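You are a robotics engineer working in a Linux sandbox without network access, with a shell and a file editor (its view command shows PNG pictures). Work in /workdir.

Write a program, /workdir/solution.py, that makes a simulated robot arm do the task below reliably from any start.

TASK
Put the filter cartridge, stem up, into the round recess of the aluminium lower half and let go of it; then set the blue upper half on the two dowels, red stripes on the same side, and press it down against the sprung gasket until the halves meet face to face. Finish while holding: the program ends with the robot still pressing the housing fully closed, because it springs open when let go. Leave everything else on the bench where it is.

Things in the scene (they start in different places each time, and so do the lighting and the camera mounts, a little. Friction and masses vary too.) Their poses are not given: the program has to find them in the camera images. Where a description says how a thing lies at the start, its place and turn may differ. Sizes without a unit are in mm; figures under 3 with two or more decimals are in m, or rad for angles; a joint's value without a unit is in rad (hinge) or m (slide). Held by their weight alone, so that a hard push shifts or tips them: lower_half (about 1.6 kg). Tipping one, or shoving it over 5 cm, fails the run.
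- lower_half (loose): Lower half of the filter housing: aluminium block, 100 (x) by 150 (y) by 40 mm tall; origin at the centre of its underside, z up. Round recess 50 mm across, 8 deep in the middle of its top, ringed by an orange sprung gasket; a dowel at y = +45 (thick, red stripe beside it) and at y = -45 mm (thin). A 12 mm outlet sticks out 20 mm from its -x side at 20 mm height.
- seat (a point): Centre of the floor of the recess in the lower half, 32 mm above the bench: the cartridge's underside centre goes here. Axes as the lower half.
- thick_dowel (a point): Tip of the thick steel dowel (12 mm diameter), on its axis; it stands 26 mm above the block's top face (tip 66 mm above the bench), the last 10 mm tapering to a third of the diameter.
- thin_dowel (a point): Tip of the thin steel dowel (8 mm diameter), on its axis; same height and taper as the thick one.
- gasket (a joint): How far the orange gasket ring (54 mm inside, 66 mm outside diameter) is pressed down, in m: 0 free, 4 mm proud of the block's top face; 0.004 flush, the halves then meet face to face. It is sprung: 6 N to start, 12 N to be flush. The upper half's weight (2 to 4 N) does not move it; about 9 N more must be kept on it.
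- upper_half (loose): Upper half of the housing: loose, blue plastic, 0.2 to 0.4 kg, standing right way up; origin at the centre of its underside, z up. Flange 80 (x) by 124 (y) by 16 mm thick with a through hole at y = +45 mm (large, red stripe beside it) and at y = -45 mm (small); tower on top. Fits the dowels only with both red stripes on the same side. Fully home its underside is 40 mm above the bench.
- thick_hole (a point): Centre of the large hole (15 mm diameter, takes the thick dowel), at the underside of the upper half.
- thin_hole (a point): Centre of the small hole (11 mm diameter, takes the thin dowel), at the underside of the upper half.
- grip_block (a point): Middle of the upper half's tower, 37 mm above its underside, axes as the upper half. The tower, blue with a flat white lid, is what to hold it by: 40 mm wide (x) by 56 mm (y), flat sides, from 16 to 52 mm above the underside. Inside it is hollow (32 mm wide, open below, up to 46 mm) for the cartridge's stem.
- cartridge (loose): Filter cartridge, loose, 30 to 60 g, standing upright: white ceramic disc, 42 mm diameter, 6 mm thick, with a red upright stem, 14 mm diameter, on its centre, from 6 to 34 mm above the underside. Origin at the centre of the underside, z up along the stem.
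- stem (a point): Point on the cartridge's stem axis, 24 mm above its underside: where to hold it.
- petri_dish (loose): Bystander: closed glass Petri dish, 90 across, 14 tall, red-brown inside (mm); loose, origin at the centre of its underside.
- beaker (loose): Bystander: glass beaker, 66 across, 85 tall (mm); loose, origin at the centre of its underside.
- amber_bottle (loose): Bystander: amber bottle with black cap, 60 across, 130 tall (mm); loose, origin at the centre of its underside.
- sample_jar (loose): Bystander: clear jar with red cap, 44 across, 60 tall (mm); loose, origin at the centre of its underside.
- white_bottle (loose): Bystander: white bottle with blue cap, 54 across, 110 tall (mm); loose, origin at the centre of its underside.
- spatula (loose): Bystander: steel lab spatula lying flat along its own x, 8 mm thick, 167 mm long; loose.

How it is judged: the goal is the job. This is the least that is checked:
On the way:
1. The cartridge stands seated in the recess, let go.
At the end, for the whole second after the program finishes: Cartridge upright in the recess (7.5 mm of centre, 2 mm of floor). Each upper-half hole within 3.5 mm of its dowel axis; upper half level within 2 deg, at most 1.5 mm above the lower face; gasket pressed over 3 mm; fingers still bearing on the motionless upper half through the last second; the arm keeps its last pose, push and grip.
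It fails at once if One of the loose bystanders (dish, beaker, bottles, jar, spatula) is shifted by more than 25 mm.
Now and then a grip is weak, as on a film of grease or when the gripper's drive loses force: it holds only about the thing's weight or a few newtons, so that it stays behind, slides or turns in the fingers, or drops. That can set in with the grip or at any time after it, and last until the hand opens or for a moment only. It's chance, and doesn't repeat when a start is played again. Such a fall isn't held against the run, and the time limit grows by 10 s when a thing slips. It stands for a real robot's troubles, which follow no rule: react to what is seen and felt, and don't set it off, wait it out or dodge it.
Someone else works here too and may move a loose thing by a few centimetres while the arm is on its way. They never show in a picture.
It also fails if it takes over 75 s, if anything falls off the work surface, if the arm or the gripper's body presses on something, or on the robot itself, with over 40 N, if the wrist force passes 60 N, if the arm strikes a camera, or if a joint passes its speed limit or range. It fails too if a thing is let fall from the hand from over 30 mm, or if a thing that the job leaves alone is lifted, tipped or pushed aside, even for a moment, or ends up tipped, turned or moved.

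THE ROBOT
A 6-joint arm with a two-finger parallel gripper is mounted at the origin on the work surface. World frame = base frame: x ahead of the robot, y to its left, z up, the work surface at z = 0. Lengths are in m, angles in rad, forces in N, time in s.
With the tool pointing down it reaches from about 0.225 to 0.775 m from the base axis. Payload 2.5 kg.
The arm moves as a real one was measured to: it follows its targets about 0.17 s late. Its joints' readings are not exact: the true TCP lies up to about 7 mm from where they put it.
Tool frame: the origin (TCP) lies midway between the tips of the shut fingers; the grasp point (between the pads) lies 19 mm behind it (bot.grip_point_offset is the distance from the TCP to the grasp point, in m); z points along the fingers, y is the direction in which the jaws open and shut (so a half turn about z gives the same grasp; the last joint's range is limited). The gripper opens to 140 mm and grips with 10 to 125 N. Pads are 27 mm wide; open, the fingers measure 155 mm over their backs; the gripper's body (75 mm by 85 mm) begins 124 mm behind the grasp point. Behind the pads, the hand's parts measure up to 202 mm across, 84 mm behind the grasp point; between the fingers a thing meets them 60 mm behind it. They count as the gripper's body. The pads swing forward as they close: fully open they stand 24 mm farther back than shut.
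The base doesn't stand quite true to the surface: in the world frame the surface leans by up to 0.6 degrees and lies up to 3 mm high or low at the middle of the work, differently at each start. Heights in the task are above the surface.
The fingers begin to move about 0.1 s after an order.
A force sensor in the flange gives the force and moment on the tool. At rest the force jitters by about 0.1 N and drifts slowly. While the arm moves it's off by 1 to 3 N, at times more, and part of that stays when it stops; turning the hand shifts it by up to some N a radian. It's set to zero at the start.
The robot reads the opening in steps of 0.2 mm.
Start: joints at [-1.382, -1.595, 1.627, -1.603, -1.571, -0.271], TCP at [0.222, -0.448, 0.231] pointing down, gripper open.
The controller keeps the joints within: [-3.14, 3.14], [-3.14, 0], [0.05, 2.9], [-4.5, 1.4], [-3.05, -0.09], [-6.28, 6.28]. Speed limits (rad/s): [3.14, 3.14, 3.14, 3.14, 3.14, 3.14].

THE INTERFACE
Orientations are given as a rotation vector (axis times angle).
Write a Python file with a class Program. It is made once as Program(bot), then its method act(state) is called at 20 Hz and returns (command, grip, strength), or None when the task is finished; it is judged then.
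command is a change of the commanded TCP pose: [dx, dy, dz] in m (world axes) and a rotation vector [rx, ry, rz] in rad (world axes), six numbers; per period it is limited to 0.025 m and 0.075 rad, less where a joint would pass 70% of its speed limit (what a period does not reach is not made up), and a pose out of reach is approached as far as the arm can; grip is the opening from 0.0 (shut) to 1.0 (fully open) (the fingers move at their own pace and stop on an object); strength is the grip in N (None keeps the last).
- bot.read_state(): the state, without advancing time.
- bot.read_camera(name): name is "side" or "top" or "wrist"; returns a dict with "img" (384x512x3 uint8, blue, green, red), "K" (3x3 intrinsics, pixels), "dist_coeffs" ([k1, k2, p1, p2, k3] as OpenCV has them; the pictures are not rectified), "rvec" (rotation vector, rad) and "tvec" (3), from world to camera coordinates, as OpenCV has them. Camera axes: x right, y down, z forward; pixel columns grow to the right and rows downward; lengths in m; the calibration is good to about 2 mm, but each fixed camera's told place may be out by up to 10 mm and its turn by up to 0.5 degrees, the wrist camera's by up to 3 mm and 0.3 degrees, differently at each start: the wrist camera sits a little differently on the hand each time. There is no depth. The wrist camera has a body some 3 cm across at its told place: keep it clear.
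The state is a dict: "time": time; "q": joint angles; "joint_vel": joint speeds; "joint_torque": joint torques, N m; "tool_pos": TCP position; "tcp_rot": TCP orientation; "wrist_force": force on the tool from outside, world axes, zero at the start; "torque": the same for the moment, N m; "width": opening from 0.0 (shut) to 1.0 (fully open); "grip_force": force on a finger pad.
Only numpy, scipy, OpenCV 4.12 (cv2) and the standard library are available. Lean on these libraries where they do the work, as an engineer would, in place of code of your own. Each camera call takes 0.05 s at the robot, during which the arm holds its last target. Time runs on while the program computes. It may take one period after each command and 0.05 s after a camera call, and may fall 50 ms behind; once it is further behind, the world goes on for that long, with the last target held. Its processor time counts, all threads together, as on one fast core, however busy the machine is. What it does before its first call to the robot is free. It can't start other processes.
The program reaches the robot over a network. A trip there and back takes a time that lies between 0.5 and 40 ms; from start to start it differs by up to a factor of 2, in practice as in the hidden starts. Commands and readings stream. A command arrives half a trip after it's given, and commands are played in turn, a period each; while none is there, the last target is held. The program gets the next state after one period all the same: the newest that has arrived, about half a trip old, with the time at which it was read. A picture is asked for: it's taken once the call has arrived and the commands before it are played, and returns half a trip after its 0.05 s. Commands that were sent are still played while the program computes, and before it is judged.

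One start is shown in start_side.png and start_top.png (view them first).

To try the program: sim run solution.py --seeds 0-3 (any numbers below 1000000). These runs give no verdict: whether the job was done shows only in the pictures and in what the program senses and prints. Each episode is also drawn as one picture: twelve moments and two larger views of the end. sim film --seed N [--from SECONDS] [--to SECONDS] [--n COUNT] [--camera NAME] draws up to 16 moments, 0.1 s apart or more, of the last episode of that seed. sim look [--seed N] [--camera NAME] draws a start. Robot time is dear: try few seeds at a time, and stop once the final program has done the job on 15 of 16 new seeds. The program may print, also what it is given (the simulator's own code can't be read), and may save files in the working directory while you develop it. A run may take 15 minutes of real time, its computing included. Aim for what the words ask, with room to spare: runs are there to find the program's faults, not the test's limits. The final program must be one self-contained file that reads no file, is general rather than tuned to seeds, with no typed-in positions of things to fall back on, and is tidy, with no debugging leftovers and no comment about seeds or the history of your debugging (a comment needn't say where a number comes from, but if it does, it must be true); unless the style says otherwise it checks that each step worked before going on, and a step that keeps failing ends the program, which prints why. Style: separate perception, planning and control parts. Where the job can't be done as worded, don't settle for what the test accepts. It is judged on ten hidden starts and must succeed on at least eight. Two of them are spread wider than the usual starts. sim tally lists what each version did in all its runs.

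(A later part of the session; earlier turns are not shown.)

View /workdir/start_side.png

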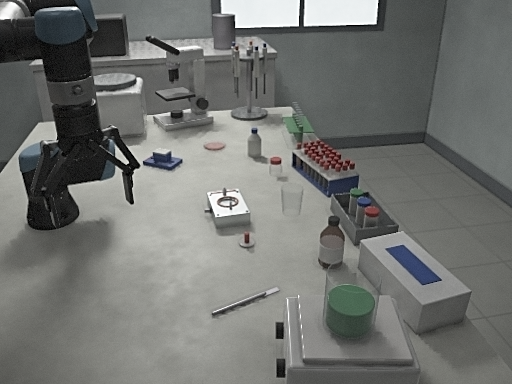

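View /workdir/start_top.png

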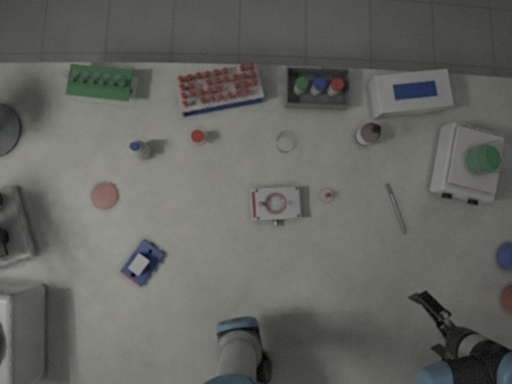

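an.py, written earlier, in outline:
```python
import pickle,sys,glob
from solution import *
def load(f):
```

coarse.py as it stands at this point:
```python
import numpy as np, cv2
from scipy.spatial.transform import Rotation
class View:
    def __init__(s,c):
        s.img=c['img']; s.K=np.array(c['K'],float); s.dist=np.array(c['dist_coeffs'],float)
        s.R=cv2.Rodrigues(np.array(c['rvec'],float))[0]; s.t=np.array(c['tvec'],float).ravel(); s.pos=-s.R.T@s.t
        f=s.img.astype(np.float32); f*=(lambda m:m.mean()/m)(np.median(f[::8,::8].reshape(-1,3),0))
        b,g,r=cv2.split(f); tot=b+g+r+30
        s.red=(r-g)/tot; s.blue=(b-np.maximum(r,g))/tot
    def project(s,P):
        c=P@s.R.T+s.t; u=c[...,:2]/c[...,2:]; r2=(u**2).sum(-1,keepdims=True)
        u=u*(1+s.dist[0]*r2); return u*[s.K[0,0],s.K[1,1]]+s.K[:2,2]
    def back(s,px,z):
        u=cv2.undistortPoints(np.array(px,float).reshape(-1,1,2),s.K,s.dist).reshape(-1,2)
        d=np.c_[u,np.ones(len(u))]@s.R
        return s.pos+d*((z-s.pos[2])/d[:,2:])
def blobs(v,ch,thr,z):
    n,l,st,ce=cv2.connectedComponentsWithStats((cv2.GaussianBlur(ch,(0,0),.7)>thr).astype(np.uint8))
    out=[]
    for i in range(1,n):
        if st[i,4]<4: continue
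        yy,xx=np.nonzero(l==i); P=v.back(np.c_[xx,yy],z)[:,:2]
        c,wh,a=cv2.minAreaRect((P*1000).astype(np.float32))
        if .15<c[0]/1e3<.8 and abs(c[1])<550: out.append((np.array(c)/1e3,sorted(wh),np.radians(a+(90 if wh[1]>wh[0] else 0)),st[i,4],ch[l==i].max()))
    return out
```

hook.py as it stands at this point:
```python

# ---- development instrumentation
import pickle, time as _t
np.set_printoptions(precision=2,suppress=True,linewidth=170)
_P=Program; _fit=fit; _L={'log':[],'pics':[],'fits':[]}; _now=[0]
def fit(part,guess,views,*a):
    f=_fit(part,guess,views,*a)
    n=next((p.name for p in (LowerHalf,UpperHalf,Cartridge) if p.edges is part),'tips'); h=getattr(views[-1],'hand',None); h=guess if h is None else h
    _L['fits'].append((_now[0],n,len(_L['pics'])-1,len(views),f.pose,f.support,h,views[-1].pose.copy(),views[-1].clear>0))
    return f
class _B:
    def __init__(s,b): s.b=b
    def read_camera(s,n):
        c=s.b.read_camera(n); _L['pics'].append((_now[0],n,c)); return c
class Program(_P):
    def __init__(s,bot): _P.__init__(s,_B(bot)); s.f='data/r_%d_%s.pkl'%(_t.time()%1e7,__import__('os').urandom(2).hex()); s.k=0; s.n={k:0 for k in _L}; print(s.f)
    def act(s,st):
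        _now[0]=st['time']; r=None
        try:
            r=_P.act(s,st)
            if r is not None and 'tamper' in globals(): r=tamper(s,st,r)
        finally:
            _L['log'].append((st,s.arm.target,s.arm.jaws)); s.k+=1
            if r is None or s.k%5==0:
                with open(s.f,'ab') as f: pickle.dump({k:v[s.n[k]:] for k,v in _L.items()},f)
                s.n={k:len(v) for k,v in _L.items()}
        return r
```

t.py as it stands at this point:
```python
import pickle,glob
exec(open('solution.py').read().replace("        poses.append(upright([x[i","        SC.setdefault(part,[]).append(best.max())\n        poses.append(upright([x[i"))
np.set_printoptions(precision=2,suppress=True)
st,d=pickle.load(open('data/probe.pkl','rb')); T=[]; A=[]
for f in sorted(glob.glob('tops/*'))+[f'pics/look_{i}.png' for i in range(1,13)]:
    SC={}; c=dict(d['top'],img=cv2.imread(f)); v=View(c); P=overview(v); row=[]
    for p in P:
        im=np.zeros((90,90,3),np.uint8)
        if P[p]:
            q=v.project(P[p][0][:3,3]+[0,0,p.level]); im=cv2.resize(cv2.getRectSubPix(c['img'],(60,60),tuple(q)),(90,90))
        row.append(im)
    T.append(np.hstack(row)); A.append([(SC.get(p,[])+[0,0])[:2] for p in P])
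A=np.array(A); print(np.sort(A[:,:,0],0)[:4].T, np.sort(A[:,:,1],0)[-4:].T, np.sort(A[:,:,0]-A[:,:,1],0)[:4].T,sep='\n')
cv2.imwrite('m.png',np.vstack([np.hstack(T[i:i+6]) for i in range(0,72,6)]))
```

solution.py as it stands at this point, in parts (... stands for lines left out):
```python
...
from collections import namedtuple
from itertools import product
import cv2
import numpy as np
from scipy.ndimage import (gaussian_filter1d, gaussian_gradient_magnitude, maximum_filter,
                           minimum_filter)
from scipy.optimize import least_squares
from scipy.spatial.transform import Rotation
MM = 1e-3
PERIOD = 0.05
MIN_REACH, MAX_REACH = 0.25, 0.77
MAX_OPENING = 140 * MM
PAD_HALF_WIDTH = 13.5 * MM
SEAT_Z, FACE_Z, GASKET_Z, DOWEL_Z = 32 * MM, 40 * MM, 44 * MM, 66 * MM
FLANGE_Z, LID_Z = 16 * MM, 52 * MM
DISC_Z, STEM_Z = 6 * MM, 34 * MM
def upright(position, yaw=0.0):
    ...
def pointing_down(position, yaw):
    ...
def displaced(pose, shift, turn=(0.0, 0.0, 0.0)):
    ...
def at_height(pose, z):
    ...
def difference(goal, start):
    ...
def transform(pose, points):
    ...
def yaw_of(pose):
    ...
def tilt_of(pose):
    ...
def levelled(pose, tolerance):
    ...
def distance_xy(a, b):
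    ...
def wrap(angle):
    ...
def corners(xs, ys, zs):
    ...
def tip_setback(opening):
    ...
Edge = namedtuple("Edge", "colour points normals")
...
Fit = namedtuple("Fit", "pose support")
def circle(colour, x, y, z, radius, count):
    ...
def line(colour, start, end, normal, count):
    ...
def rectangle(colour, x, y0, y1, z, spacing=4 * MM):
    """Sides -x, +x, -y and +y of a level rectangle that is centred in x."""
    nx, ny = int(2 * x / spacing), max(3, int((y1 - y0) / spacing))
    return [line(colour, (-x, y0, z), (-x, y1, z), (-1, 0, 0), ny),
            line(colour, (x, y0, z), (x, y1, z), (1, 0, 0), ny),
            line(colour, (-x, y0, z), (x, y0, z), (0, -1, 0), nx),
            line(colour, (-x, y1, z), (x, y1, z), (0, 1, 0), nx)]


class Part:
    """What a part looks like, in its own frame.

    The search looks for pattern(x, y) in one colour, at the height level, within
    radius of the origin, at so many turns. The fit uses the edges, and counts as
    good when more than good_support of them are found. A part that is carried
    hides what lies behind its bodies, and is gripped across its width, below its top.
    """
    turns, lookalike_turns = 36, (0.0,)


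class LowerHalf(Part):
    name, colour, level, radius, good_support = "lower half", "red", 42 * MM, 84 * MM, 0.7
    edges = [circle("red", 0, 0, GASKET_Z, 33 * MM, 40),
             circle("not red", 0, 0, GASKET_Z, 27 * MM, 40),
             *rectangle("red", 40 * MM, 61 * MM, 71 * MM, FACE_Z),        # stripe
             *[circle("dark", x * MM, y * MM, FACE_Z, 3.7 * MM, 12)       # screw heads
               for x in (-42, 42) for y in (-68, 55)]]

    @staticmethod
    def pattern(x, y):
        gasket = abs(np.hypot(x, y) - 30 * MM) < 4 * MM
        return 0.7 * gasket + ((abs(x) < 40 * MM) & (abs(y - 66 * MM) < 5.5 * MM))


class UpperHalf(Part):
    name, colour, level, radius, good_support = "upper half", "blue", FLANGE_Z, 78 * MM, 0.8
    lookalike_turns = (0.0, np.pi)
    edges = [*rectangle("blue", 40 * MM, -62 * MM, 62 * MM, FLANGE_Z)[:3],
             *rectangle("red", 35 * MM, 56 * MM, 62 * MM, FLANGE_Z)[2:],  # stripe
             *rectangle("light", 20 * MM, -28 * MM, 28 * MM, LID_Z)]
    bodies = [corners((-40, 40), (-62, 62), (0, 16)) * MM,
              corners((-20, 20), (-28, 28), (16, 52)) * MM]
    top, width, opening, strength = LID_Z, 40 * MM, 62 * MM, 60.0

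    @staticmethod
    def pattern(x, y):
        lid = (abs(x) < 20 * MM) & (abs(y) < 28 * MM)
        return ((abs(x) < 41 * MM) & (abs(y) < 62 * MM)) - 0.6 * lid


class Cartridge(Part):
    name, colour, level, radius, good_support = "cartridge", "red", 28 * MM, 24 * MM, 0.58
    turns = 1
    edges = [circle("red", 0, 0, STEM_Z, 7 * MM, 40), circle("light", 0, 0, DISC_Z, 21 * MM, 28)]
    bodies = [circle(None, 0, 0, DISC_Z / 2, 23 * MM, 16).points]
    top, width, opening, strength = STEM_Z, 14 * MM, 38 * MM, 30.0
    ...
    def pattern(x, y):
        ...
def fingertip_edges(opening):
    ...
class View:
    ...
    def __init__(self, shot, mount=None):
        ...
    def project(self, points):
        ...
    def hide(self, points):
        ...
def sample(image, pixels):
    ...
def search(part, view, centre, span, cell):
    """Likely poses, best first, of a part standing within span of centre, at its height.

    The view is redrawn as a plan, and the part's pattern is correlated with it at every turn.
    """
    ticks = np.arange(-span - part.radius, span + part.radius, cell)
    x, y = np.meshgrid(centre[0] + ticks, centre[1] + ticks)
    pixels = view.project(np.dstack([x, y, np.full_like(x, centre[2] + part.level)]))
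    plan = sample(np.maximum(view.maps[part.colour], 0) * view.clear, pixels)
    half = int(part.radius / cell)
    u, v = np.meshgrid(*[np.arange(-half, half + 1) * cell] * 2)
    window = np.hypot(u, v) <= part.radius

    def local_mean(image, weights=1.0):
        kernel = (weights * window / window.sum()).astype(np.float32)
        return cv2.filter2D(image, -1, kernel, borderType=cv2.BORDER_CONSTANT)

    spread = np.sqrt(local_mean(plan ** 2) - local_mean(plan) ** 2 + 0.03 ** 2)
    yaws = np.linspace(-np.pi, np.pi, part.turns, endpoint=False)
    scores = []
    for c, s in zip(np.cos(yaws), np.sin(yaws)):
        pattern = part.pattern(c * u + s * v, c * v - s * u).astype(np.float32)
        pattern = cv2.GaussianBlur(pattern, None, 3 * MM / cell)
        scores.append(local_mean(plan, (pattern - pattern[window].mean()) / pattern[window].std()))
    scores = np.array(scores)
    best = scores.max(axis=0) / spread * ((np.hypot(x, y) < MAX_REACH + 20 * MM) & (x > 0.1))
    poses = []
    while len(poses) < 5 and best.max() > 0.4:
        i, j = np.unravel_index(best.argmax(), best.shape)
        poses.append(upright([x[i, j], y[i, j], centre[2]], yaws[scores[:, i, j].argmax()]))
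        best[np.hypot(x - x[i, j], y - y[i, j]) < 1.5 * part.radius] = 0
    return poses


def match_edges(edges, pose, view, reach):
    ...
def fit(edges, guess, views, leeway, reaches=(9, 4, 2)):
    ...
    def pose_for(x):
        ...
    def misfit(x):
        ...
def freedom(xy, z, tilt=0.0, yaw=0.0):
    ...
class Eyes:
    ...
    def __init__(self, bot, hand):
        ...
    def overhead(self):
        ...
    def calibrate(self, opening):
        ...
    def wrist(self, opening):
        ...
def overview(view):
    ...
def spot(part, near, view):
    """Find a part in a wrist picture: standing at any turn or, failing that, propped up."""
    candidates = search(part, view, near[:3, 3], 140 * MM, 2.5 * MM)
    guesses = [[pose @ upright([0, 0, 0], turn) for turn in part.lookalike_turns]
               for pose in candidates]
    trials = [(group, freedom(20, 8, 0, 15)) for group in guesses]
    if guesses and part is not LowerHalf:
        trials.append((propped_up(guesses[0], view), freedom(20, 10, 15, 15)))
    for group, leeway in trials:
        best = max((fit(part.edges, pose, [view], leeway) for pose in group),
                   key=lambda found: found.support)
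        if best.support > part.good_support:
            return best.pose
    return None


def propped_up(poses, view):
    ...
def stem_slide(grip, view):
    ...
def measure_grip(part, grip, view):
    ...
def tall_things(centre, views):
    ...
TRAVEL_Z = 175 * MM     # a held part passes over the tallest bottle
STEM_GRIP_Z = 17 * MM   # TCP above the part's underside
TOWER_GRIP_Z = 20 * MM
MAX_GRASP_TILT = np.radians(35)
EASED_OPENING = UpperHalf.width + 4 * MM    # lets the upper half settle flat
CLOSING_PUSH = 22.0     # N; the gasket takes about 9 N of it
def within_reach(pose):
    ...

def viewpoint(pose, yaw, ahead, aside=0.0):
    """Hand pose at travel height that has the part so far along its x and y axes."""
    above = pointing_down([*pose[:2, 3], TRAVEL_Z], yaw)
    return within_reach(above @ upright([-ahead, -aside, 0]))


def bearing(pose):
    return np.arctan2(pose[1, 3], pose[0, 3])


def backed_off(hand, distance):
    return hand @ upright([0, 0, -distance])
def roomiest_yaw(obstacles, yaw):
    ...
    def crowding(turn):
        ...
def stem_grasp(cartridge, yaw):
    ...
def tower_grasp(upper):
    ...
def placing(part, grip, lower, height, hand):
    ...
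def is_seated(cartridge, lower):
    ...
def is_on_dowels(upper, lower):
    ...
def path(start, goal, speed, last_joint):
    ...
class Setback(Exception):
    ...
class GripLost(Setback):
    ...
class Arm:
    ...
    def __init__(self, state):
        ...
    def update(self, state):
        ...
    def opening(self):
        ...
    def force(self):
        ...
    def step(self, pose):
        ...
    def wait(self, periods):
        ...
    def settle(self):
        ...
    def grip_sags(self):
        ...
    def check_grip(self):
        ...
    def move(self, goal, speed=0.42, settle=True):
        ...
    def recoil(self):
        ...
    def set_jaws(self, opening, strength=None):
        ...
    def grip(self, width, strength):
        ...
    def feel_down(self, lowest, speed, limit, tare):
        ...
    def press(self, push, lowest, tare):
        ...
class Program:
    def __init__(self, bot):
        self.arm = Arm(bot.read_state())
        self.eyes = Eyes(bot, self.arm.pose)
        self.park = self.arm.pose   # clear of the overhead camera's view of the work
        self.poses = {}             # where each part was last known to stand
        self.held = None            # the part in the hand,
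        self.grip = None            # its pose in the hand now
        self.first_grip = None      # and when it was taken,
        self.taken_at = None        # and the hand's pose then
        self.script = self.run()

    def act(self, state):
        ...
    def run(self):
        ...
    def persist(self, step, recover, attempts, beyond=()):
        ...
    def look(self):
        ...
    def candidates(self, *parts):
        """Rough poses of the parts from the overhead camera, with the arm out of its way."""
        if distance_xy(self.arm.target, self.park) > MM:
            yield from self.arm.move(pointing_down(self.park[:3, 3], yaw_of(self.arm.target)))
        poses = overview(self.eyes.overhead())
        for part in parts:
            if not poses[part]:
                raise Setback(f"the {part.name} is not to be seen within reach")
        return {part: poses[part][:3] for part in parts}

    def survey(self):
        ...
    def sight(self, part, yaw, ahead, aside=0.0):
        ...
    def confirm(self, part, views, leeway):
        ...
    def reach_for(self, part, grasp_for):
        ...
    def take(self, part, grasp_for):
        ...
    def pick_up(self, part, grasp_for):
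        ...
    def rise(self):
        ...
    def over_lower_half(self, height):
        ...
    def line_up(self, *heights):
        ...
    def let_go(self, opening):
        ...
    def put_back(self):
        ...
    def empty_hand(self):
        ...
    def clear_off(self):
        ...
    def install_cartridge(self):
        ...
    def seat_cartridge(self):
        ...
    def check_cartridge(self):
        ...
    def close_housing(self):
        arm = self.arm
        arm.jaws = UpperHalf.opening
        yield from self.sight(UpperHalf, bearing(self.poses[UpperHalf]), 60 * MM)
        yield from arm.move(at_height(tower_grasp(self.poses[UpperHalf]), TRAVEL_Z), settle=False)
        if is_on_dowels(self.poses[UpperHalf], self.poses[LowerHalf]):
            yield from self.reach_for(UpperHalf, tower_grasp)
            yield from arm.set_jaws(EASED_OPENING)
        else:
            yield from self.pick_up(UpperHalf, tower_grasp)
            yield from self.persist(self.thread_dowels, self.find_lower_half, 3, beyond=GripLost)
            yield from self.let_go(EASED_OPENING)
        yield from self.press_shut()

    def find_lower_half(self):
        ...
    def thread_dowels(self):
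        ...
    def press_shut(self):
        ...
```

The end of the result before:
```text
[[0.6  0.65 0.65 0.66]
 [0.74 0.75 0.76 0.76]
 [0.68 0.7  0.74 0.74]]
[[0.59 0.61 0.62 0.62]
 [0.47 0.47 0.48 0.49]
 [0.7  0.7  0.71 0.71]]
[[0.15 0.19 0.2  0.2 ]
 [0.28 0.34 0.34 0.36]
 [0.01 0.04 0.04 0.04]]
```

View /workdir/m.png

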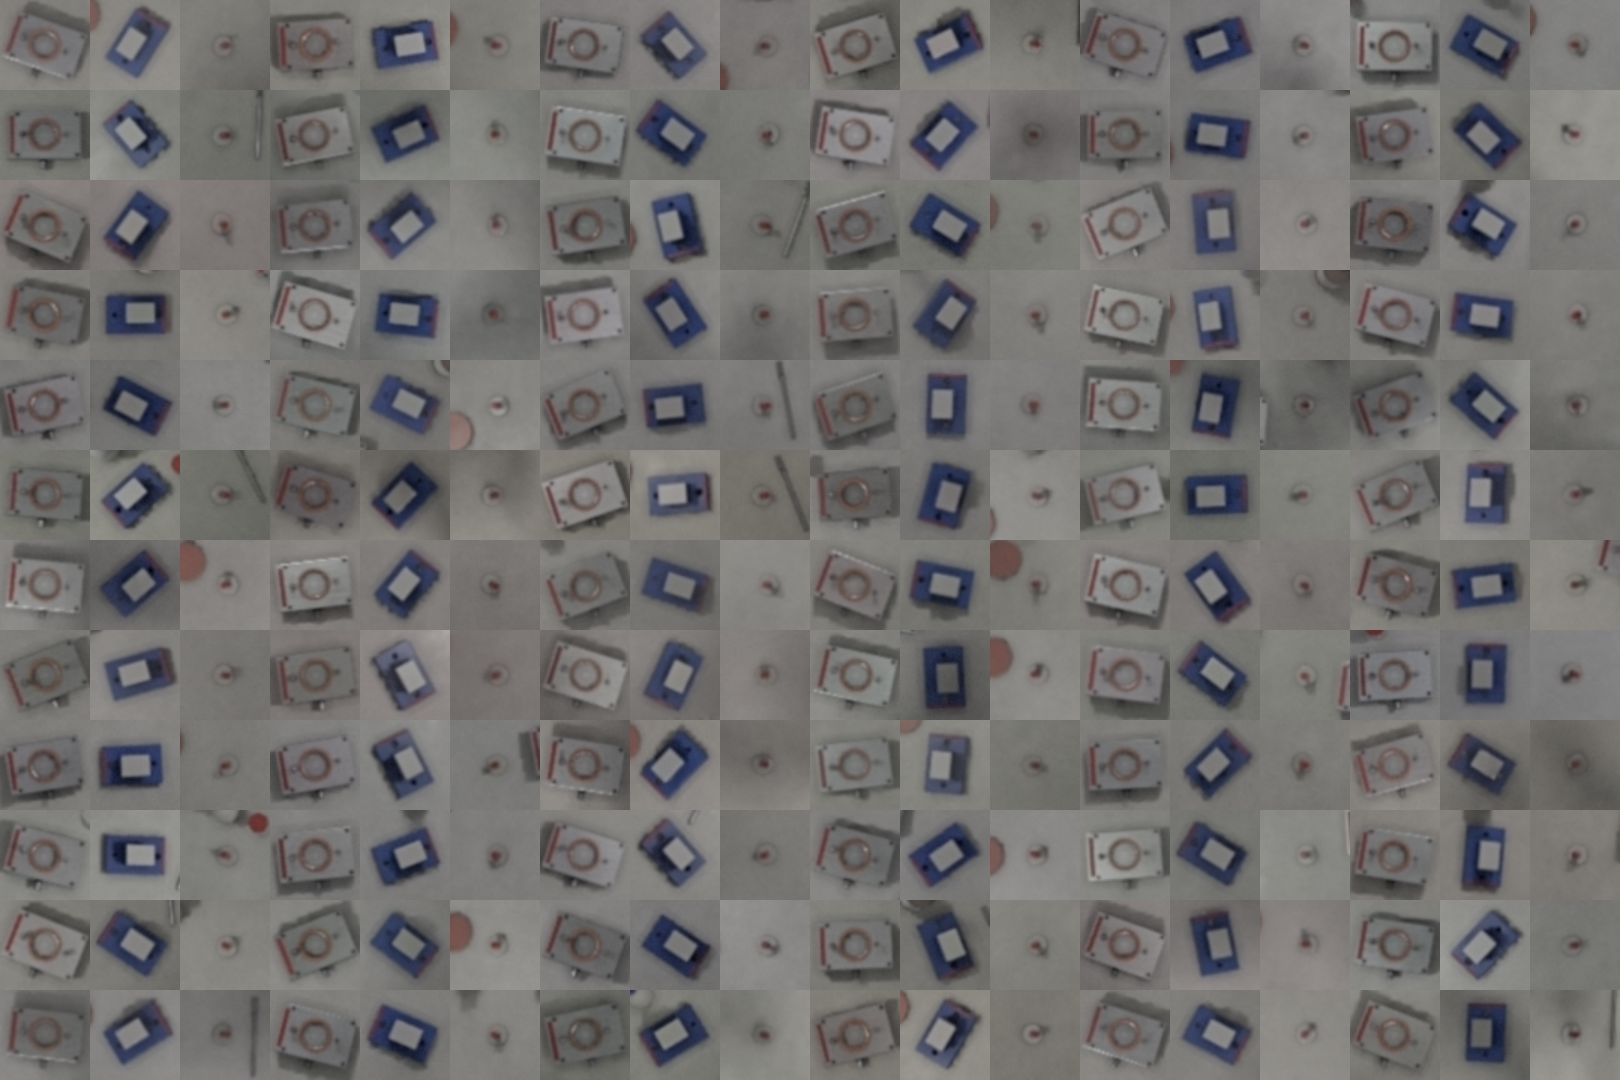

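```bash
cd /workdir; sed -i 's/+ 0.03 \*\* 2)/+ 0.02 ** 2)/; s/while len(poses) < 5/while len(poses) < 8/' solution.py; cat solution.py hook.py > dev.py; sim run dev.py --seeds 1,2,115,122,137,144,158 | grep -v drawn
cat > sup.py <<'E'
from an import *
for f in sorted(glob.glob('data/r_???????_*'))[-int(sys.argv[1]):]:
    L=load(f); B={}
    for t,n,i,nv,p,s,h,c,cl in L['fits']: B[n,i]=max(B.get((n,i),0),s)
    print(f[-8:-4],*[n[:4]+':'+','.join('%d'%(100*s) for (m,i),s in B.items() if m==n) for n in ('tips','cartridge','lower half','upper half')])
E
python3 sup.py 7
```

```text
seed 1: stopped at 0.00 s: the program stopped with an error, or used up its computing time (0.0 s)
  peaks (forces smoothed over 0.04 s; joint_speed as a share of its limit): {'wrist_N': 0.0, 'joint_speed': 0.0}
  printed:
    Traceback (most recent call last):
      File "/workdir/dev.py", line 934, in __init__
        def __init__(s,bot): _P.__init__(s,_B(bot)); s.f='data/r_%d_%s.pkl'%(_t.time()%1e7,__import__('os').urandom(2).hex()); s.k=0; s.n={k:0 for k in _L}; print(s.f)
                             ~~~~~~~~~~~^^^^^^^^^^^
      File "/workdir/dev.py", line 642, in __init__
        self.arm = Arm(bot.read_state())
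                       ^^^^^^^^^^^^^^
    AttributeError: '_B' object has no attribute 'read_state'
seed 2: stopped at 0.00 s: the program stopped with an error, or used up its computing time (0.0 s)
  peaks (forces smoothed over 0.04 s; joint_speed as a share of its limit): {'wrist_N': 0.0, 'joint_speed': 0.0}
  printed:
    Traceback (most recent call last):
      File "/workdir/dev.py", line 934, in __init__
        def __init__(s,bot): _P.__init__(s,_B(bot)); s.f='data/r_%d_%s.pkl'%(_t.time()%1e7,__import__('os').urandom(2).hex()); s.k=0; s.n={k:0 for k in _L}; print(s.f)
                             ~~~~~~~~~~~^^^^^^^^^^^
      File "/workdir/dev.py", line 642, in __init__
        self.arm = Arm(bot.read_state())
                       ^^^^^^^^^^^^^^
    AttributeError: '_B' object has no attribute 'read_state'
seed 115: stopped at 0.00 s: the program stopped with an error, or used up its computing time (0.0 s)
  peaks (forces smoothed over 0.04 s; joint_speed as a share of its limit): {'wrist_N': 0.0, 'joint_speed': 0.0}
  printed:
    Traceback (most recent call last):
      File "/workdir/dev.py", line 934, in __init__
        def __init__(s,bot): _P.__init__(s,_B(bot)); s.f='data/r_%d_%s.pkl'%(_t.time()%1e7,__import__('os').urandom(2).hex()); s.k=0; s.n={k:0 for k in _L}; print(s.f)
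                             ~~~~~~~~~~~^^^^^^^^^^^
      File "/workdir/dev.py", line 642, in __init__
        self.arm = Arm(bot.read_state())
                       ^^^^^^^^^^^^^^
    AttributeError: '_B' object has no attribute 'read_state'
seed 122: stopped at 0.00 s: the program stopped with an error, or used up its computing time (0.0 s)
  peaks (forces smoothed over 0.04 s; joint_speed as a share of its limit): {'wrist_N': 0.0, 'joint_speed': 0.0}
  printed:
    Traceback (most recent call last):
      File "/workdir/dev.py", line 934, in __init__
        def __init__(s,bot): _P.__init__(s,_B(bot)); s.f='data/r_%d_%s.pkl'%(_t.time()%1e7,__import__('os').urandom(2).hex()); s.k=0; s.n={k:0 for k in _L}; print(s.f)
                             ~~~~~~~~~~~^^^^^^^^^^^
      File "/workdir/dev.py", line 642, in __init__
        self.arm = Arm(bot.read_state())
                       ^^^^^^^^^^^^^^
    AttributeError: '_B' object has no attribute 'read_state'
seed 137: stopped at 0.00 s: the program stopped with an error, or used up its computing time (0.0 s)
  peaks (forces smoothed over 0.04 s; joint_speed as a share of its limit): {'wrist_N': 0.0, 'joint_speed': 0.0}
  printed:
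    Traceback (most recent call last):
      File "/workdir/dev.py", line 934, in __init__
        def __init__(s,bot): _P.__init__(s,_B(bot)); s.f='data/r_%d_%s.pkl'%(_t.time()%1e7,__import__('os').urandom(2).hex()); s.k=0; s.n={k:0 for k in _L}; print(s.f)
                             ~~~~~~~~~~~^^^^^^^^^^^
      File "/workdir/dev.py", line 642, in __init__
        self.arm = Arm(bot.read_state())
                       ^^^^^^^^^^^^^^
    AttributeError: '_B' object has no attribute 'read_state'
seed 144: stopped at 0.00 s: the program stopped with an error, or used up its computing time (0.0 s)
  peaks (forces smoothed over 0.04 s; joint_speed as a share of its limit): {'wrist_N': 0.0, 'joint_speed': 0.0}
  printed:
    Traceback (most recent call last):
      File "/workdir/dev.py", line 934, in __init__
        def __init__(s,bot): _P.__init__(s,_B(bot)); s.f='data/r_%d_%s.pkl'%(_t.time()%1e7,__import__('os').urandom(2).hex()); s.k=0; s.n={k:0 for k in _L}; print(s.f)
                             ~~~~~~~~~~~^^^^^^^^^^^
      File "/workdir/dev.py", line 642, in __init__
        self.arm = Arm(bot.read_state())
                       ^^^^^^^^^^^^^^
    AttributeError: '_B' object has no attribute 'read_state'
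seed 158: stopped at 0.00 s: the program stopped with an error, or used up its computing time (0.0 s)
  peaks (forces smoothed over 0.04 s; joint_speed as a share of its limit): {'wrist_N': 0.0, 'joint_speed': 0.0}
  printed:
    Traceback (most recent call last):
      File "/workdir/dev.py", line 934, in __init__
        def __init__(s,bot): _P.__init__(s,_B(bot)); s.f='data/r_%d_%s.pkl'%(_t.time()%1e7,__import__('os').urandom(2).hex()); s.k=0; s.n={k:0 for k in _L}; print(s.f)
                             ~~~~~~~~~~~^^^^^^^^^^^
      File "/workdir/dev.py", line 642, in __init__
        self.arm = Arm(bot.read_state())
                       ^^^^^^^^^^^^^^
    AttributeError: '_B' object has no attribute 'read_state'
7 run
```

```bash
cd /workdir; sed -i 's/def __init__(s,b): s.b=b/def __init__(s,b): s.b=b; s.read_state=b.read_state/' hook.py; cat solution.py hook.py > dev.py; sim run dev.py --seeds 115 | grep -v drawn | tee o.txt; grep -q Traceback o.txt || sim run dev.py --seeds 1,122,137,144,158 | grep -v drawn; python3 sup.py 6
```

```text
seed 115: ran (36.87 s, 0.97 s of it while the program computed)
  peaks (forces smoothed over 0.04 s; joint_speed as a share of its limit): {'wrist_N': 25.69, 'joint_speed': 0.48}
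  printed:
    data/r_9218857_dfac.pkl
    seat touch True 0.870057127914485 [-0. -0. 13.]
    seated [ 0.81 -0.9  31.46] 0.8878480301880036
    gasket touch True -1.0364025247678044 [-0.22  0.64 21.23]
    stroke 4.546285577209062
    closed 1.7143383337607163 [-4.76  3.09 22.52]
    The cartridge is seated and the housing is held shut.
1 run
seed 1: ran (36.17 s, 0.88 s of it while the program computed)
  peaks (forces smoothed over 0.04 s; joint_speed as a share of its limit): {'wrist_N': 21.59, 'joint_speed': 0.48}
  printed:
    data/r_9218901_bcf4.pkl
    seat touch True -0.6186323349990086 [ 0.  -0.  15.5]
    seated [ 0.29 -0.5  31.14] 0.415910284043841
    gasket touch True -0.9368905181327686 [-0.27  0.37 20.39]
    stroke 4.446346611193294
    closed 1.9678257744881953 [-4.05  1.14 20.82]
    The cartridge is seated and the housing is held shut.
seed 122: ran (38.75 s, 0.92 s of it while the program computed)
  peaks (forces smoothed over 0.04 s; joint_speed as a share of its limit): {'wrist_N': 22.26, 'joint_speed': 0.32}; upsets: ['cartridge was moved 25 mm at 2.4 s']
  printed:
    data/r_9218900_a234.pkl
    7.2 s: the grip on the cartridge went weak; gripping again.
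    seat touch True 0.9017713108714076 [ 0. -0. 14.]
    seated [ 1.18 -0.05 31.74] 1.1808528574523023
    gasket touch True -0.9318782096481293 [-0.52  0.72 21.23]
    stroke 4.126441318849406
    closed 2.8151962106960013 [-6.44  1.86 20.53]
    The cartridge is seated and the housing is held shut.
seed 137: ran (36.31 s, 0.93 s of it while the program computed)
  peaks (forces smoothed over 0.04 s; joint_speed as a share of its limit): {'wrist_N': 22.66, 'joint_speed': 0.48}; upsets: ['cartridge was moved 26 mm at 1.5 s']
  printed:
    data/r_9218900_8801.pkl
    seat touch True 1.2459698044202314 [ 0.   0.  13.5]
    seated [ 0.92 -0.82 32.28] 1.7104643211256514
    gasket touch True -1.6206648913171944 [-0.22  0.38 27.44]
    stroke 4.514008656233026
    closed 2.6351505220677667 [-7.55  1.19 21.09]
    The cartridge is seated and the housing is held shut.
seed 144: ran (33.12 s, 0.64 s of it while the program computed)
  peaks (forces smoothed over 0.04 s; joint_speed as a share of its limit): {'wrist_N': 23.52, 'joint_speed': 0.53}; upsets: ['cartridge was moved 30 mm at 2.8 s']
  printed:
    data/r_9218901_b7fb.pkl
    seat touch True 0.6110024182560888 [ 0.   -0.   14.25]
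    seated [ 1.11 -1.06 31.69] 1.4732787841829091
    gasket touch True -1.572023323343552 [-0.72  0.86 20.91]
    stroke 4.386372613066084
    closed 2.3459338150196922 [-6.53  2.93 22.22]
    The cartridge is seated and the housing is held shut.
seed 158: ran (37.07 s, 0.86 s of it while the program computed)
  peaks (forces smoothed over 0.04 s; joint_speed as a share of its limit): {'wrist_N': 22.08, 'joint_speed': 0.42}; upsets: ['cartridge was moved 27 mm at 3.5 s']
  printed:
    data/r_9218937_7827.pkl
    seat touch True -3.247601747689531 [ 0.   0.  16.5]
    seated [ 1.61 -0.39 31.52] 0.4246388310571945
    gasket touch True -2.4740208173424927 [ 0.03  0.04 23.12]
    stroke 4.513030956335179
    closed 3.1376204238616685 [-5.37 -0.2  21.07]
    The cartridge is seated and the housing is held shut.
5 run
dfac tips:100 cart:98,98,96,100 lowe:98,98,92,93,91,87 uppe:100,100,100,100,100,100
8801 tips:100 cart:100,100,88,100 lowe:97,98,96,96,100,100 uppe:100,97,100,100,98,98
a234 tips:100 cart:100,100,83,85,100 lowe:100,99,96,98,100,100 uppe:93,93,100,100,98,100
b7fb tips:100 cart:98,100,95,84 lowe:99,100,95,94,100,100 uppe:100,100,98,98,100,100
bcf4 tips:100 cart:98,89,72,100 lowe:97,96,96,96,100,100 uppe:100,100,100,100,100,100
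7827 tips:100 cart:98,95,92,98 lowe:98,98,97,99,100,100 uppe:93,96,98,95,98,95
```

```bash
cd /workdir; cat > tA.py <<'E'
_pl=placing; ERR=[0]
def placing(*a): return displaced(_pl(*a),[ERR[0]*.7*MM,ERR[0]*.7*MM,0])
_sc=_P.seat_cartridge; _td=_P.thread_dowels; C=[6.5,0,0,0]; U=[None,7,3.2,0,0,0]
def sc(s): ERR[0]=C.pop(0); yield from _sc(s)
def td(s):
    e=U.pop(0); ERR[0]=e or 0
    if e is None: s.poses[LowerHalf]=displaced(s.poses[LowerHalf],[.02,-.02,0],[0,0,.1])
    yield from _td(s)
_P.seat_cartridge=sc; _P.thread_dowels=td
E
cat > tB.py <<'E'
D={Cartridge:.22,UpperHalf:.10}; T={}
def tamper(s,st,r):
    if s.held and s.held not in T and distance_xy(s.arm.pose,s.poses[LowerHalf])<D[s.held]: T[s.held]=st['time']; print('drop',st['time'])
    for p,t in T.items():
        if st['time']<t+.25: return r[0],(p.width+.002)/.14,r[2]
    return r
E
cat dev.py tA.py > devA.py; cat dev.py tB.py > devB.py; sim run devA.py --seeds 7; sim run devB.py --seeds 9
```

```text
seed 7: ran (51.93 s, 1.01 s of it while the program computed)
  peaks (forces smoothed over 0.04 s; joint_speed as a share of its limit): {'wrist_N': 28.73, 'joint_speed': 0.42}
  printed:
    data/r_9218993_540f.pkl
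    8.5 s: the grip on the cartridge went weak; gripping again.
    seat touch True 13.388444566649005 [ 0.  -0.  11.5]
    19.2 s: the cartridge caught on the rim of the recess; trying again.
    seat touch True -0.40331963729290515 [ 0.   -0.   13.75]
    seated [ 1.27 -0.29 30.66] 0.6269755134834917
    35.8 s: the lower half is not where it was expected; trying again.
    gasket touch True 20.051184933669695 [-0.74  0.09 21.58]
    40.5 s: the upper half caught on a dowel; trying again.
    gasket touch True -1.233138082054344 [-0.74  0.6  21.88]
    stroke 4.673186505387436
    closed 2.1845632607660828 [-6.69  1.46 22.69]
    The cartridge is seated and the housing is held shut.
seed 7 drawn, picture: /workdir/pics/film_27_7.png
1 run
seed 9: ran (59.36 s, 1.25 s of it while the program computed)
  peaks (forces smoothed over 0.04 s; joint_speed as a share of its limit): {'wrist_N': 22.68, 'joint_speed': 0.59}; upsets: ['cartridge was moved 22 mm at 2.2 s']
  printed:
    data/r_9219045_bf74.pkl
    drop 8.1167
    8.6 s: the part slipped out of the fingers; trying again.
    seat touch True -0.8829171404621596 [-0.    0.   16.75]
    seated [ 0.49 -0.83 31.72] 0.32291881436231434
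    drop 35.0833
    35.5 s: the part slipped out of the fingers; trying again.
    gasket touch False -2.895653332039019 [ 0.49  0.83 24.48]
    stroke 4.278588136523764
    closed 1.6385299440699745 [-3.11  2.25 22.72]
    The cartridge is seated and the housing is held shut.
seed 9 drawn, picture: /workdir/pics/film_28_9.png
1 run
```

```bash
cd /workdir; python3 an.py bf74 f | awk '$1>30'; python3 an.py 540f l 46 51 3; sim film --seed 9 --from 34.5 --to 50 --n 12 --camera wrist
```

View /workdir/pics/film_28_9.png

```text
 31.4 upper half #20/1 [456.1 383.8   2. ] yaw -121.3 tilt [-1.3  0.6] sup 1.00 inhand [-0.3  0.1 20.1]
 32.0 upper half #21/1 [455.8 383.6  13.1] yaw -121.3 tilt [-1.4  0.5] sup 1.00 inhand [-0.4  0.2 20.2]
 42.5 upper half #22/1 [444.3 -49.9  31.7] yaw -7.5 tilt [ 0. -0.] sup 0.54 inhand [ 39.6 -31.  143.3]
 42.5 upper half #22/1 [443.4 -55.3  34.6] yaw 171.8 tilt [-0. -0.] sup 0.40 inhand [ 39.6 -25.5 140.4]
 42.5 upper half #22/1 [447.3 -50.4  34.8] yaw -8.3 tilt [-10.4  -2.9] sup 0.57 inhand [ 42.6 -31.1 140.2]
 42.5 upper half #22/1 [447.4 -49.8  39. ] yaw -8.9 tilt [-11.2  -9.2] sup 0.56 inhand [ 42.6 -31.7 136. ]
 42.5 upper half #22/1 [445.9 -52.5  53.5] yaw -6.1 tilt [-4.7 19.9] sup 1.00 inhand [ 41.6 -28.8 121.5]
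 42.5 upper half #22/1 [441.5 -48.9  46.2] yaw -0.9 tilt [ 21.9 -17. ] sup 0.54 inhand [ 36.6 -31.5 128.8]
 42.5 upper half #22/1 [445.8 -52.4  53.1] yaw -6.1 tilt [-4.8 19.8] sup 0.99 inhand [ 41.5 -28.8 121.9]
 42.5 upper half #22/1 [445.9 -52.5  53.5] yaw -6.1 tilt [-4.7 19.9] sup 1.00 inhand [ 41.6 -28.8 121.5]
 42.5 upper half #22/1 [445.  -48.5  58.7] yaw -8.5 tilt [ -6.8 -21.6] sup 0.48 inhand [ 40.  -32.5 116.3]
 42.5 upper half #22/1 [445.9 -52.5  53.4] yaw -6.1 tilt [-4.7 19.9] sup 1.00 inhand [ 41.6 -28.8 121.6]
 42.5 upper half #22/1 [441.4 -49.   47.6] yaw -0.7 tilt [ 21.8 -17.4] sup 0.54 inhand [ 36.6 -31.4 127.4]
 42.5 upper half #22/1 [445.9 -52.5  53.5] yaw -6.1 tilt [-4.8 19.9] sup 1.00 inhand [ 41.6 -28.8 121.5]
 42.5 upper half #22/1 [445.  -58.1  54.9] yaw 173.7 tilt [-4.7 19.7] sup 0.74 inhand [ 41.7 -23.1 120.1]
 42.5 upper half #22/1 [445.3 -56.6  56.3] yaw 174.7 tilt [-4.  23.7] sup 0.71 inhand [ 41.8 -24.6 118.7]
 42.5 upper half #22/1 [445.  -58.1  55.2] yaw 173.7 tilt [-4.7 19.9] sup 0.74 inhand [ 41.7 -23.1 119.8]
 42.5 upper half #22/1 [445.1 -58.1  55.7] yaw 173.8 tilt [-4.7 20.1] sup 0.74 inhand [ 41.8 -23.1 119.3]
 42.5 upper half #22/1 [440.7 -54.7  48. ] yaw 179.0 tilt [ 21.6 -17.2] sup 0.44 inhand [ 36.9 -25.7 127. ]
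 42.5 upper half #22/1 [445.  -58.1  55. ] yaw 173.7 tilt [-4.7 19.7] sup 0.74 inhand [ 41.7 -23.1 120. ]
 42.5 upper half #22/1 [445.4 -56.8  57. ] yaw 174.7 tilt [-4.  23.8] sup 0.71 inhand [ 41.8 -24.4 118. ]
 42.5 upper half #22/1 [443.3 -53.   70.9] yaw 172.9 tilt [ -3.5 -26.7] sup 0.46 inhand [ 39.1 -27.8 104.1]
 42.5 upper half #22/1 [445.  -58.1  55.2] yaw 173.7 tilt [-4.7 19.9] sup 0.74 inhand [ 41.7 -23.1 119.8]
 42.5 upper half #22/1 [440.3 -55.5  66.3] yaw 163.0 tilt [26.4 12.5] sup 0.48 inhand [ 36.7 -24.8 108.7]
 46.1 upper half #23/1 [445.5 -51.1  51.4] yaw -6.5 tilt [-4.7 19.5] sup 0.98 inhand [-2.   0.8 66.6]
 47.7 upper half #24/1 [445.4 -51.4  49.7] yaw -6.3 tilt [-4.1 19.4] sup 0.87 inhand [-0.2  0.6 21.9]
 48.3 upper half #25/1 [444.9 -52.3  60.2] yaw -6.4 tilt [-4.1 20.3] sup 0.89 inhand [ 0.4  0.6 23. ]
 50.3 upper half #26/1 [ 458.4 -104.3  150.2] yaw 12.5 tilt [-0.2  0.7] sup 0.98 inhand [ 0.4  0.5 24.5]
 50.3 lower half #26/1 [ 458.4 -104.9    2.8] yaw 12.8 tilt [0. 0.] sup 1.00 inhand [  3.3   1.7 171.8]
 51.3 upper half #27/1 [ 457.9 -104.9   84.8] yaw 13.0 tilt [0.1 0.8] sup 0.98 inhand [ 0.5  0.8 24.5]
 51.3 lower half #27/1 [ 458.3 -104.4    2.8] yaw 12.7 tilt [0. 0.] sup 1.00 inhand [  1.5   0.7 106.5]
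46.02 [449.4  21.3  84.3] [ 0.3 -0.1 -2.8] F [ 0.1 -1.3 -2.9] w 38.1/0 g 62
46.17 [449.3  21.2  82.2] [ 0.3  0.  -2.8] F [-1.1 -2.  -2.4] w 38.1/0 g 62
46.32 [449.1  21.1  80.1] [ 0.5  0.2 -2.7] F [-3.8 -3.5 -0.8] w 38.1/0 g 63
46.47 [449.1  21.2  77.9] [ 0.5  0.1 -2.7] F [-2.3 -2.5 -3.1] w 38.1/0 g 62
46.62 [449.   21.2  75.8] [ 0.6  0.  -2.6] F [-2.5 -2.4 -2.8] w 38.1/0 g 62
46.77 [449.   21.2  73.7] [ 0.6  0.1 -2.6] F [-2.9 -2.5 -2.7] w 38.1/0 g 62
46.92 [448.9  21.2  71.6] [ 0.6  0.1 -2.6] F [-3.  -2.4 -2.8] w 38.1/0 g 62
47.07 [448.9  21.2  69.5] [ 0.6  0.1 -2.6] F [-2.8 -2.  -2.8] w 38.1/0 g 62
47.22 [449.   21.1  67.6] [0.4 0.1 0.5] F [-4.3 -2.4  3.6] w 38.1/44 g 63
47.37 [449.2  21.2  67.7] [0.3 0.  0.5] F [ 0.1 -1.8  0.3] w 43.4/44 g 0
47.52 [449.4  21.2  68.1] [0. 0. 1.] F [ 0.3 -1.4  0.2] w 43.9/44 g 0
47.67 [449.4  21.2  68.6] [ 0.1 -0.   1.5] F [ 0.5 -1.4 -0.1] w 43.9/44 g 0
47.82 [449.5  21.2  69.9] [-0.   0.   0.3] F [ 0.3 -1.4 -0. ] w 43.9/44 g 0
47.97 [449.4  21.2  70.1] [ 0. -0.  0.] F [ 0.3 -1.3 -0. ] w 43.9/44 g 0
48.12 [449.5  21.2  70.1] [-0.   0.  -1.2] F [-0.  -1.2 -0.2] w 43.9/44 g 0
48.27 [449.4  21.2  69.4] [ 0.   0.  -1.7] F [ 0.2 -1.6 -0.4] w 43.9/44 g 0
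48.42 [449.4  21.2  68.3] [ 0.   0.  -1.7] F [ 0.2 -1.3  0.1] w 43.9/44 g 0
48.57 [449.4  21.2  67.1] [ 0.   0.  -1.7] F [ 0.4 -1.7  0. ] w 43.9/44 g 0
48.72 [449.4  21.2  65.9] [ 0.  -0.  -1.8] F [ 0.6 -1.2  0.1] w 43.9/44 g 0
48.87 [449.4  21.2  64.7] [ 0.   0.  -1.8] F [ 0.2 -1.3  0.5] w 43.9/44 g 0
49.02 [449.5  21.2  63.6] [-0.1  0.  -1.8] F [-0.4 -1.2  2.9] w 43.9/44 g 1
49.17 [449.6  21.2  62.5] [-0.1  0.  -2. ] F [-1.1 -0.9  4.1] w 43.9/44 g 2
49.32 [449.7  21.2  61.4] [-0.2  0.  -2. ] F [-1.1 -1.1  5.9] w 43.9/44 g 3
49.47 [449.7  21.2  60.3] [-0.3  0.  -2.1] F [-1.6 -0.9  7.7] w 43.9/44 g 4
49.62 [450.   21.1  59.6] [-0.6  0.1  0.1] F [-8.4  0.3 24.4] w 43.9/0 g 12
49.77 [449.7  21.2  60.2] [-0.3  0.1 -0.5] F [ 5.1 -2.2 11.5] w 39.3/0 g 29
49.92 [450.2  21.1  60.3] [-0.7  0.2 -0.7] F [ 1.1 -1.3  7.3] w 39.3/0 g 29
50.07 [450.2  21.1  60.3] [-0.7  0.2 -1.1] F [ 0.9 -1.6  8.1] w 39.3/0 g 29
50.22 [450.2  21.1  60.2] [-0.8  0.2 -1.2] F [-2.2 -1.  14.1] w 39.3/0 g 30
50.37 [450.2  21.1  60.2] [-0.8  0.2 -1.3] F [-4.9 -0.5 19.4] w 39.3/0 g 30
50.52 [450.3  21.1  60.2] [-0.8  0.2 -1.3] F [-6.2  0.1 21.7] w 39.3/0 g 30
picture: /workdir/pics/part_0_9.png
```

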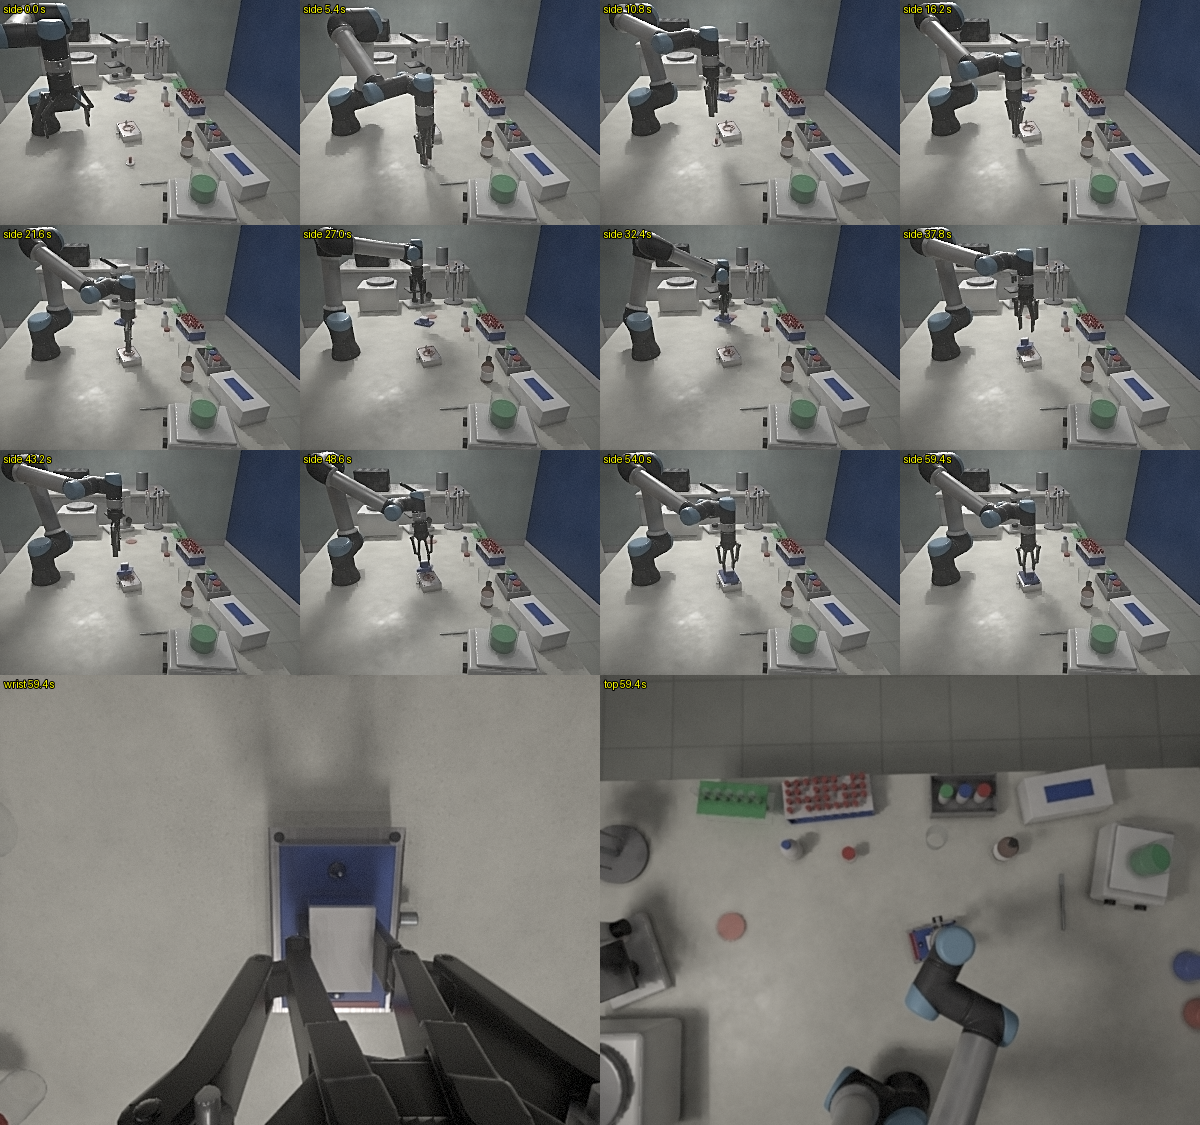

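```bash
cd /workdir; python3 an.py bf74 f | awk '$1>8 && $1<18'
python3 - <<'E'
s=open('solution.py').read()
def rep(a,b):
    global s
    assert a in s,a
    s=s.replace(a,b)
rep("best.max() > 0.4","best.max() > 0.25")
rep("140 * MM, 2.5 * MM)\n","140 * MM, 2.5 * MM)[:5]\n")
rep("LID_Z, 40 * MM, 62 * MM","LID_Z, 40 * MM, 52 * MM")
rep("STEM_Z, 14 * MM, 38 * MM","STEM_Z, 14 * MM, 34 * MM")
rep("self.sight(UpperHalf, bearing(self.poses[UpperHalf]), 60","self.sight(UpperHalf, yaw_of(arm.target), 60")
rep("        self.park = self.arm.pose   # clear of the overhead camera's view of the work\n","        self.home = self.arm.pose\n")
rep('''        if distance_xy(self.arm.target, self.park) > MM:
            yield from self.arm.move(pointing_down(self.park[:3, 3], yaw_of(self.arm.target)))
''','''        if distance_xy(self.arm.target, self.home) > MM:
            yield from self.arm.move(parking(self.home, yaw_of(self.arm.target)))
''')
rep("def bearing(",'''def parking(home, yaw):
    """Hand pose a little behind the starting one, out of the overhead camera's way."""
    return pointing_down(transform(upright([0, 0, 0], -0.25), home[:3, 3]), yaw)


def bearing(''')
open('solution.py','w').write(s)
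E
cat > t.py <<'E'
from an import *
import coarse
L=load(pick('bf74'))
for i,(t,n,c) in enumerate(L['pics']):
    if 35.4<t<42.6 and n=='wrist':
        p=spot(UpperHalf,upright([.45,-.08,0]),View(c)); print(t,None if p is None else p[:3,3]*1e3)
st,d=pickle.load(open('data/probe.pkl','rb')); out=[]
for f in sorted(glob.glob('tops/*'))+[f'pics/look_{i}.png' for i in range(1,13)]:
    c=dict(d['top'],img=cv2.imread(f)); v=View(c); P=overview(v); w=coarse.View(c)
    B=[('white',b[0]) for b in coarse.blobs(w,w.blue,.05,.11) if 15<b[1][0] and b[1][1]<35]+[('amber',b[0]) for b in coarse.blobs(w,v.maps['dark'],-.6,.10) if 25<b[1][0] and b[1][1]<75 and b[0][0]>.5]
    for n,b in B:
        for p in (UpperHalf,Cartridge):
            q=transform(np.linalg.inv(P[p][0]),np.r_[b,0])[:2]*1e3; out.append((np.linalg.norm(q),f,p.name,n,q))
for o in sorted(out,key=lambda o:o[0])[:14]: print(o)
E
python3 t.py; cat solution.py hook.py > dev.py; sim run dev.py --seeds 8; python3 an.py $(ls -t data | head -1 | cut -c11-14) p 15 16 17 18
```

```text
 10.0 cartridge  #8/1 [ 390.7 -196.9   -3.1] yaw -160.5 tilt [-0.  0.] sup 1.00 inhand [113.9  46.1 178.1]
 11.1 cartridge  #9/2 [ 390.6 -196.     1.8] yaw -160.5 tilt [-0.1  0.6] sup 1.00 inhand [ -0.2  -0.7 173.1]
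 13.6 cartridge  #10/1 [ 390.  -194.8    1.8] yaw -134.9 tilt [0.1 0.9] sup 0.94 inhand [ 0.3 -1.2 62.1]
42.5333 [445.  -53.1  55.1]
(np.float64(16.82988822010994), 'tops/125.png', 'upper half', 'amber', array([ 13.5, -10. ]))
(np.float64(33.88502570351094), 'tops/102.png', 'upper half', 'amber', array([-29.8,  16.1]))
(np.float64(34.03835859381796), 'tops/154.png', 'upper half', 'amber', array([ -4.5, -33.7]))
(np.float64(41.550968172286474), 'tops/135.png', 'upper half', 'amber', array([40.6,  8.7]))
(np.float64(41.927400989721), 'tops/106.png', 'upper half', 'amber', array([ 32.2, -26.8]))
(np.float64(46.99965291312668), 'tops/130.png', 'upper half', 'amber', array([39.3, 25.8]))
(np.float64(58.67176906905715), 'tops/142.png', 'upper half', 'amber', array([14.3, 56.9]))
(np.float64(95.95952393899957), 'tops/154.png', 'cartridge', 'white', array([-96. ,   0.7]))
(np.float64(110.30673598217253), 'tops/133.png', 'cartridge', 'white', array([-108.4,  -20.3]))
(np.float64(111.23927599544534), 'pics/look_9.png', 'upper half', 'white', array([-109.5,  -19.5]))
(np.float64(111.51841741425433), 'tops/122.png', 'cartridge', 'amber', array([-88.9,  67.4]))
(np.float64(113.27773696651262), 'tops/130.png', 'upper half', 'white', array([-111.7,   18.5]))
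(np.float64(118.9740880485985), 'tops/118.png', 'upper half', 'amber', array([114.5, -32.2]))
(np.float64(119.38908848675453), 'tops/117.png', 'upper half', 'amber', array([108. ,  50.9]))
seed 8: ran (34.13 s, 0.64 s of it while the program computed)
  peaks (forces smoothed over 0.04 s; joint_speed as a share of its limit): {'wrist_N': 23.79, 'joint_speed': 0.4}; upsets: ['cartridge was moved 16 mm at 2.5 s']
  printed:
    data/r_9219476_7868.pkl
    3.2 s: the cartridge is not where it was expected; trying again.
    seat touch True -2.963079657804721 [ 0.    0.   19.75]
    seated [ 1.11 -1.22 31.02] 0.9826646559907981
    gasket touch True -0.38893725809814594 [-0.2   0.22 19.75]
    stroke 4.44965484976128
    closed 2.909298392157464 [-4.9   0.52 23.24]
    The cartridge is seated and the housing is held shut.
seed 8 drawn, picture: /workdir/pics/film_29_8.png
1 run
```

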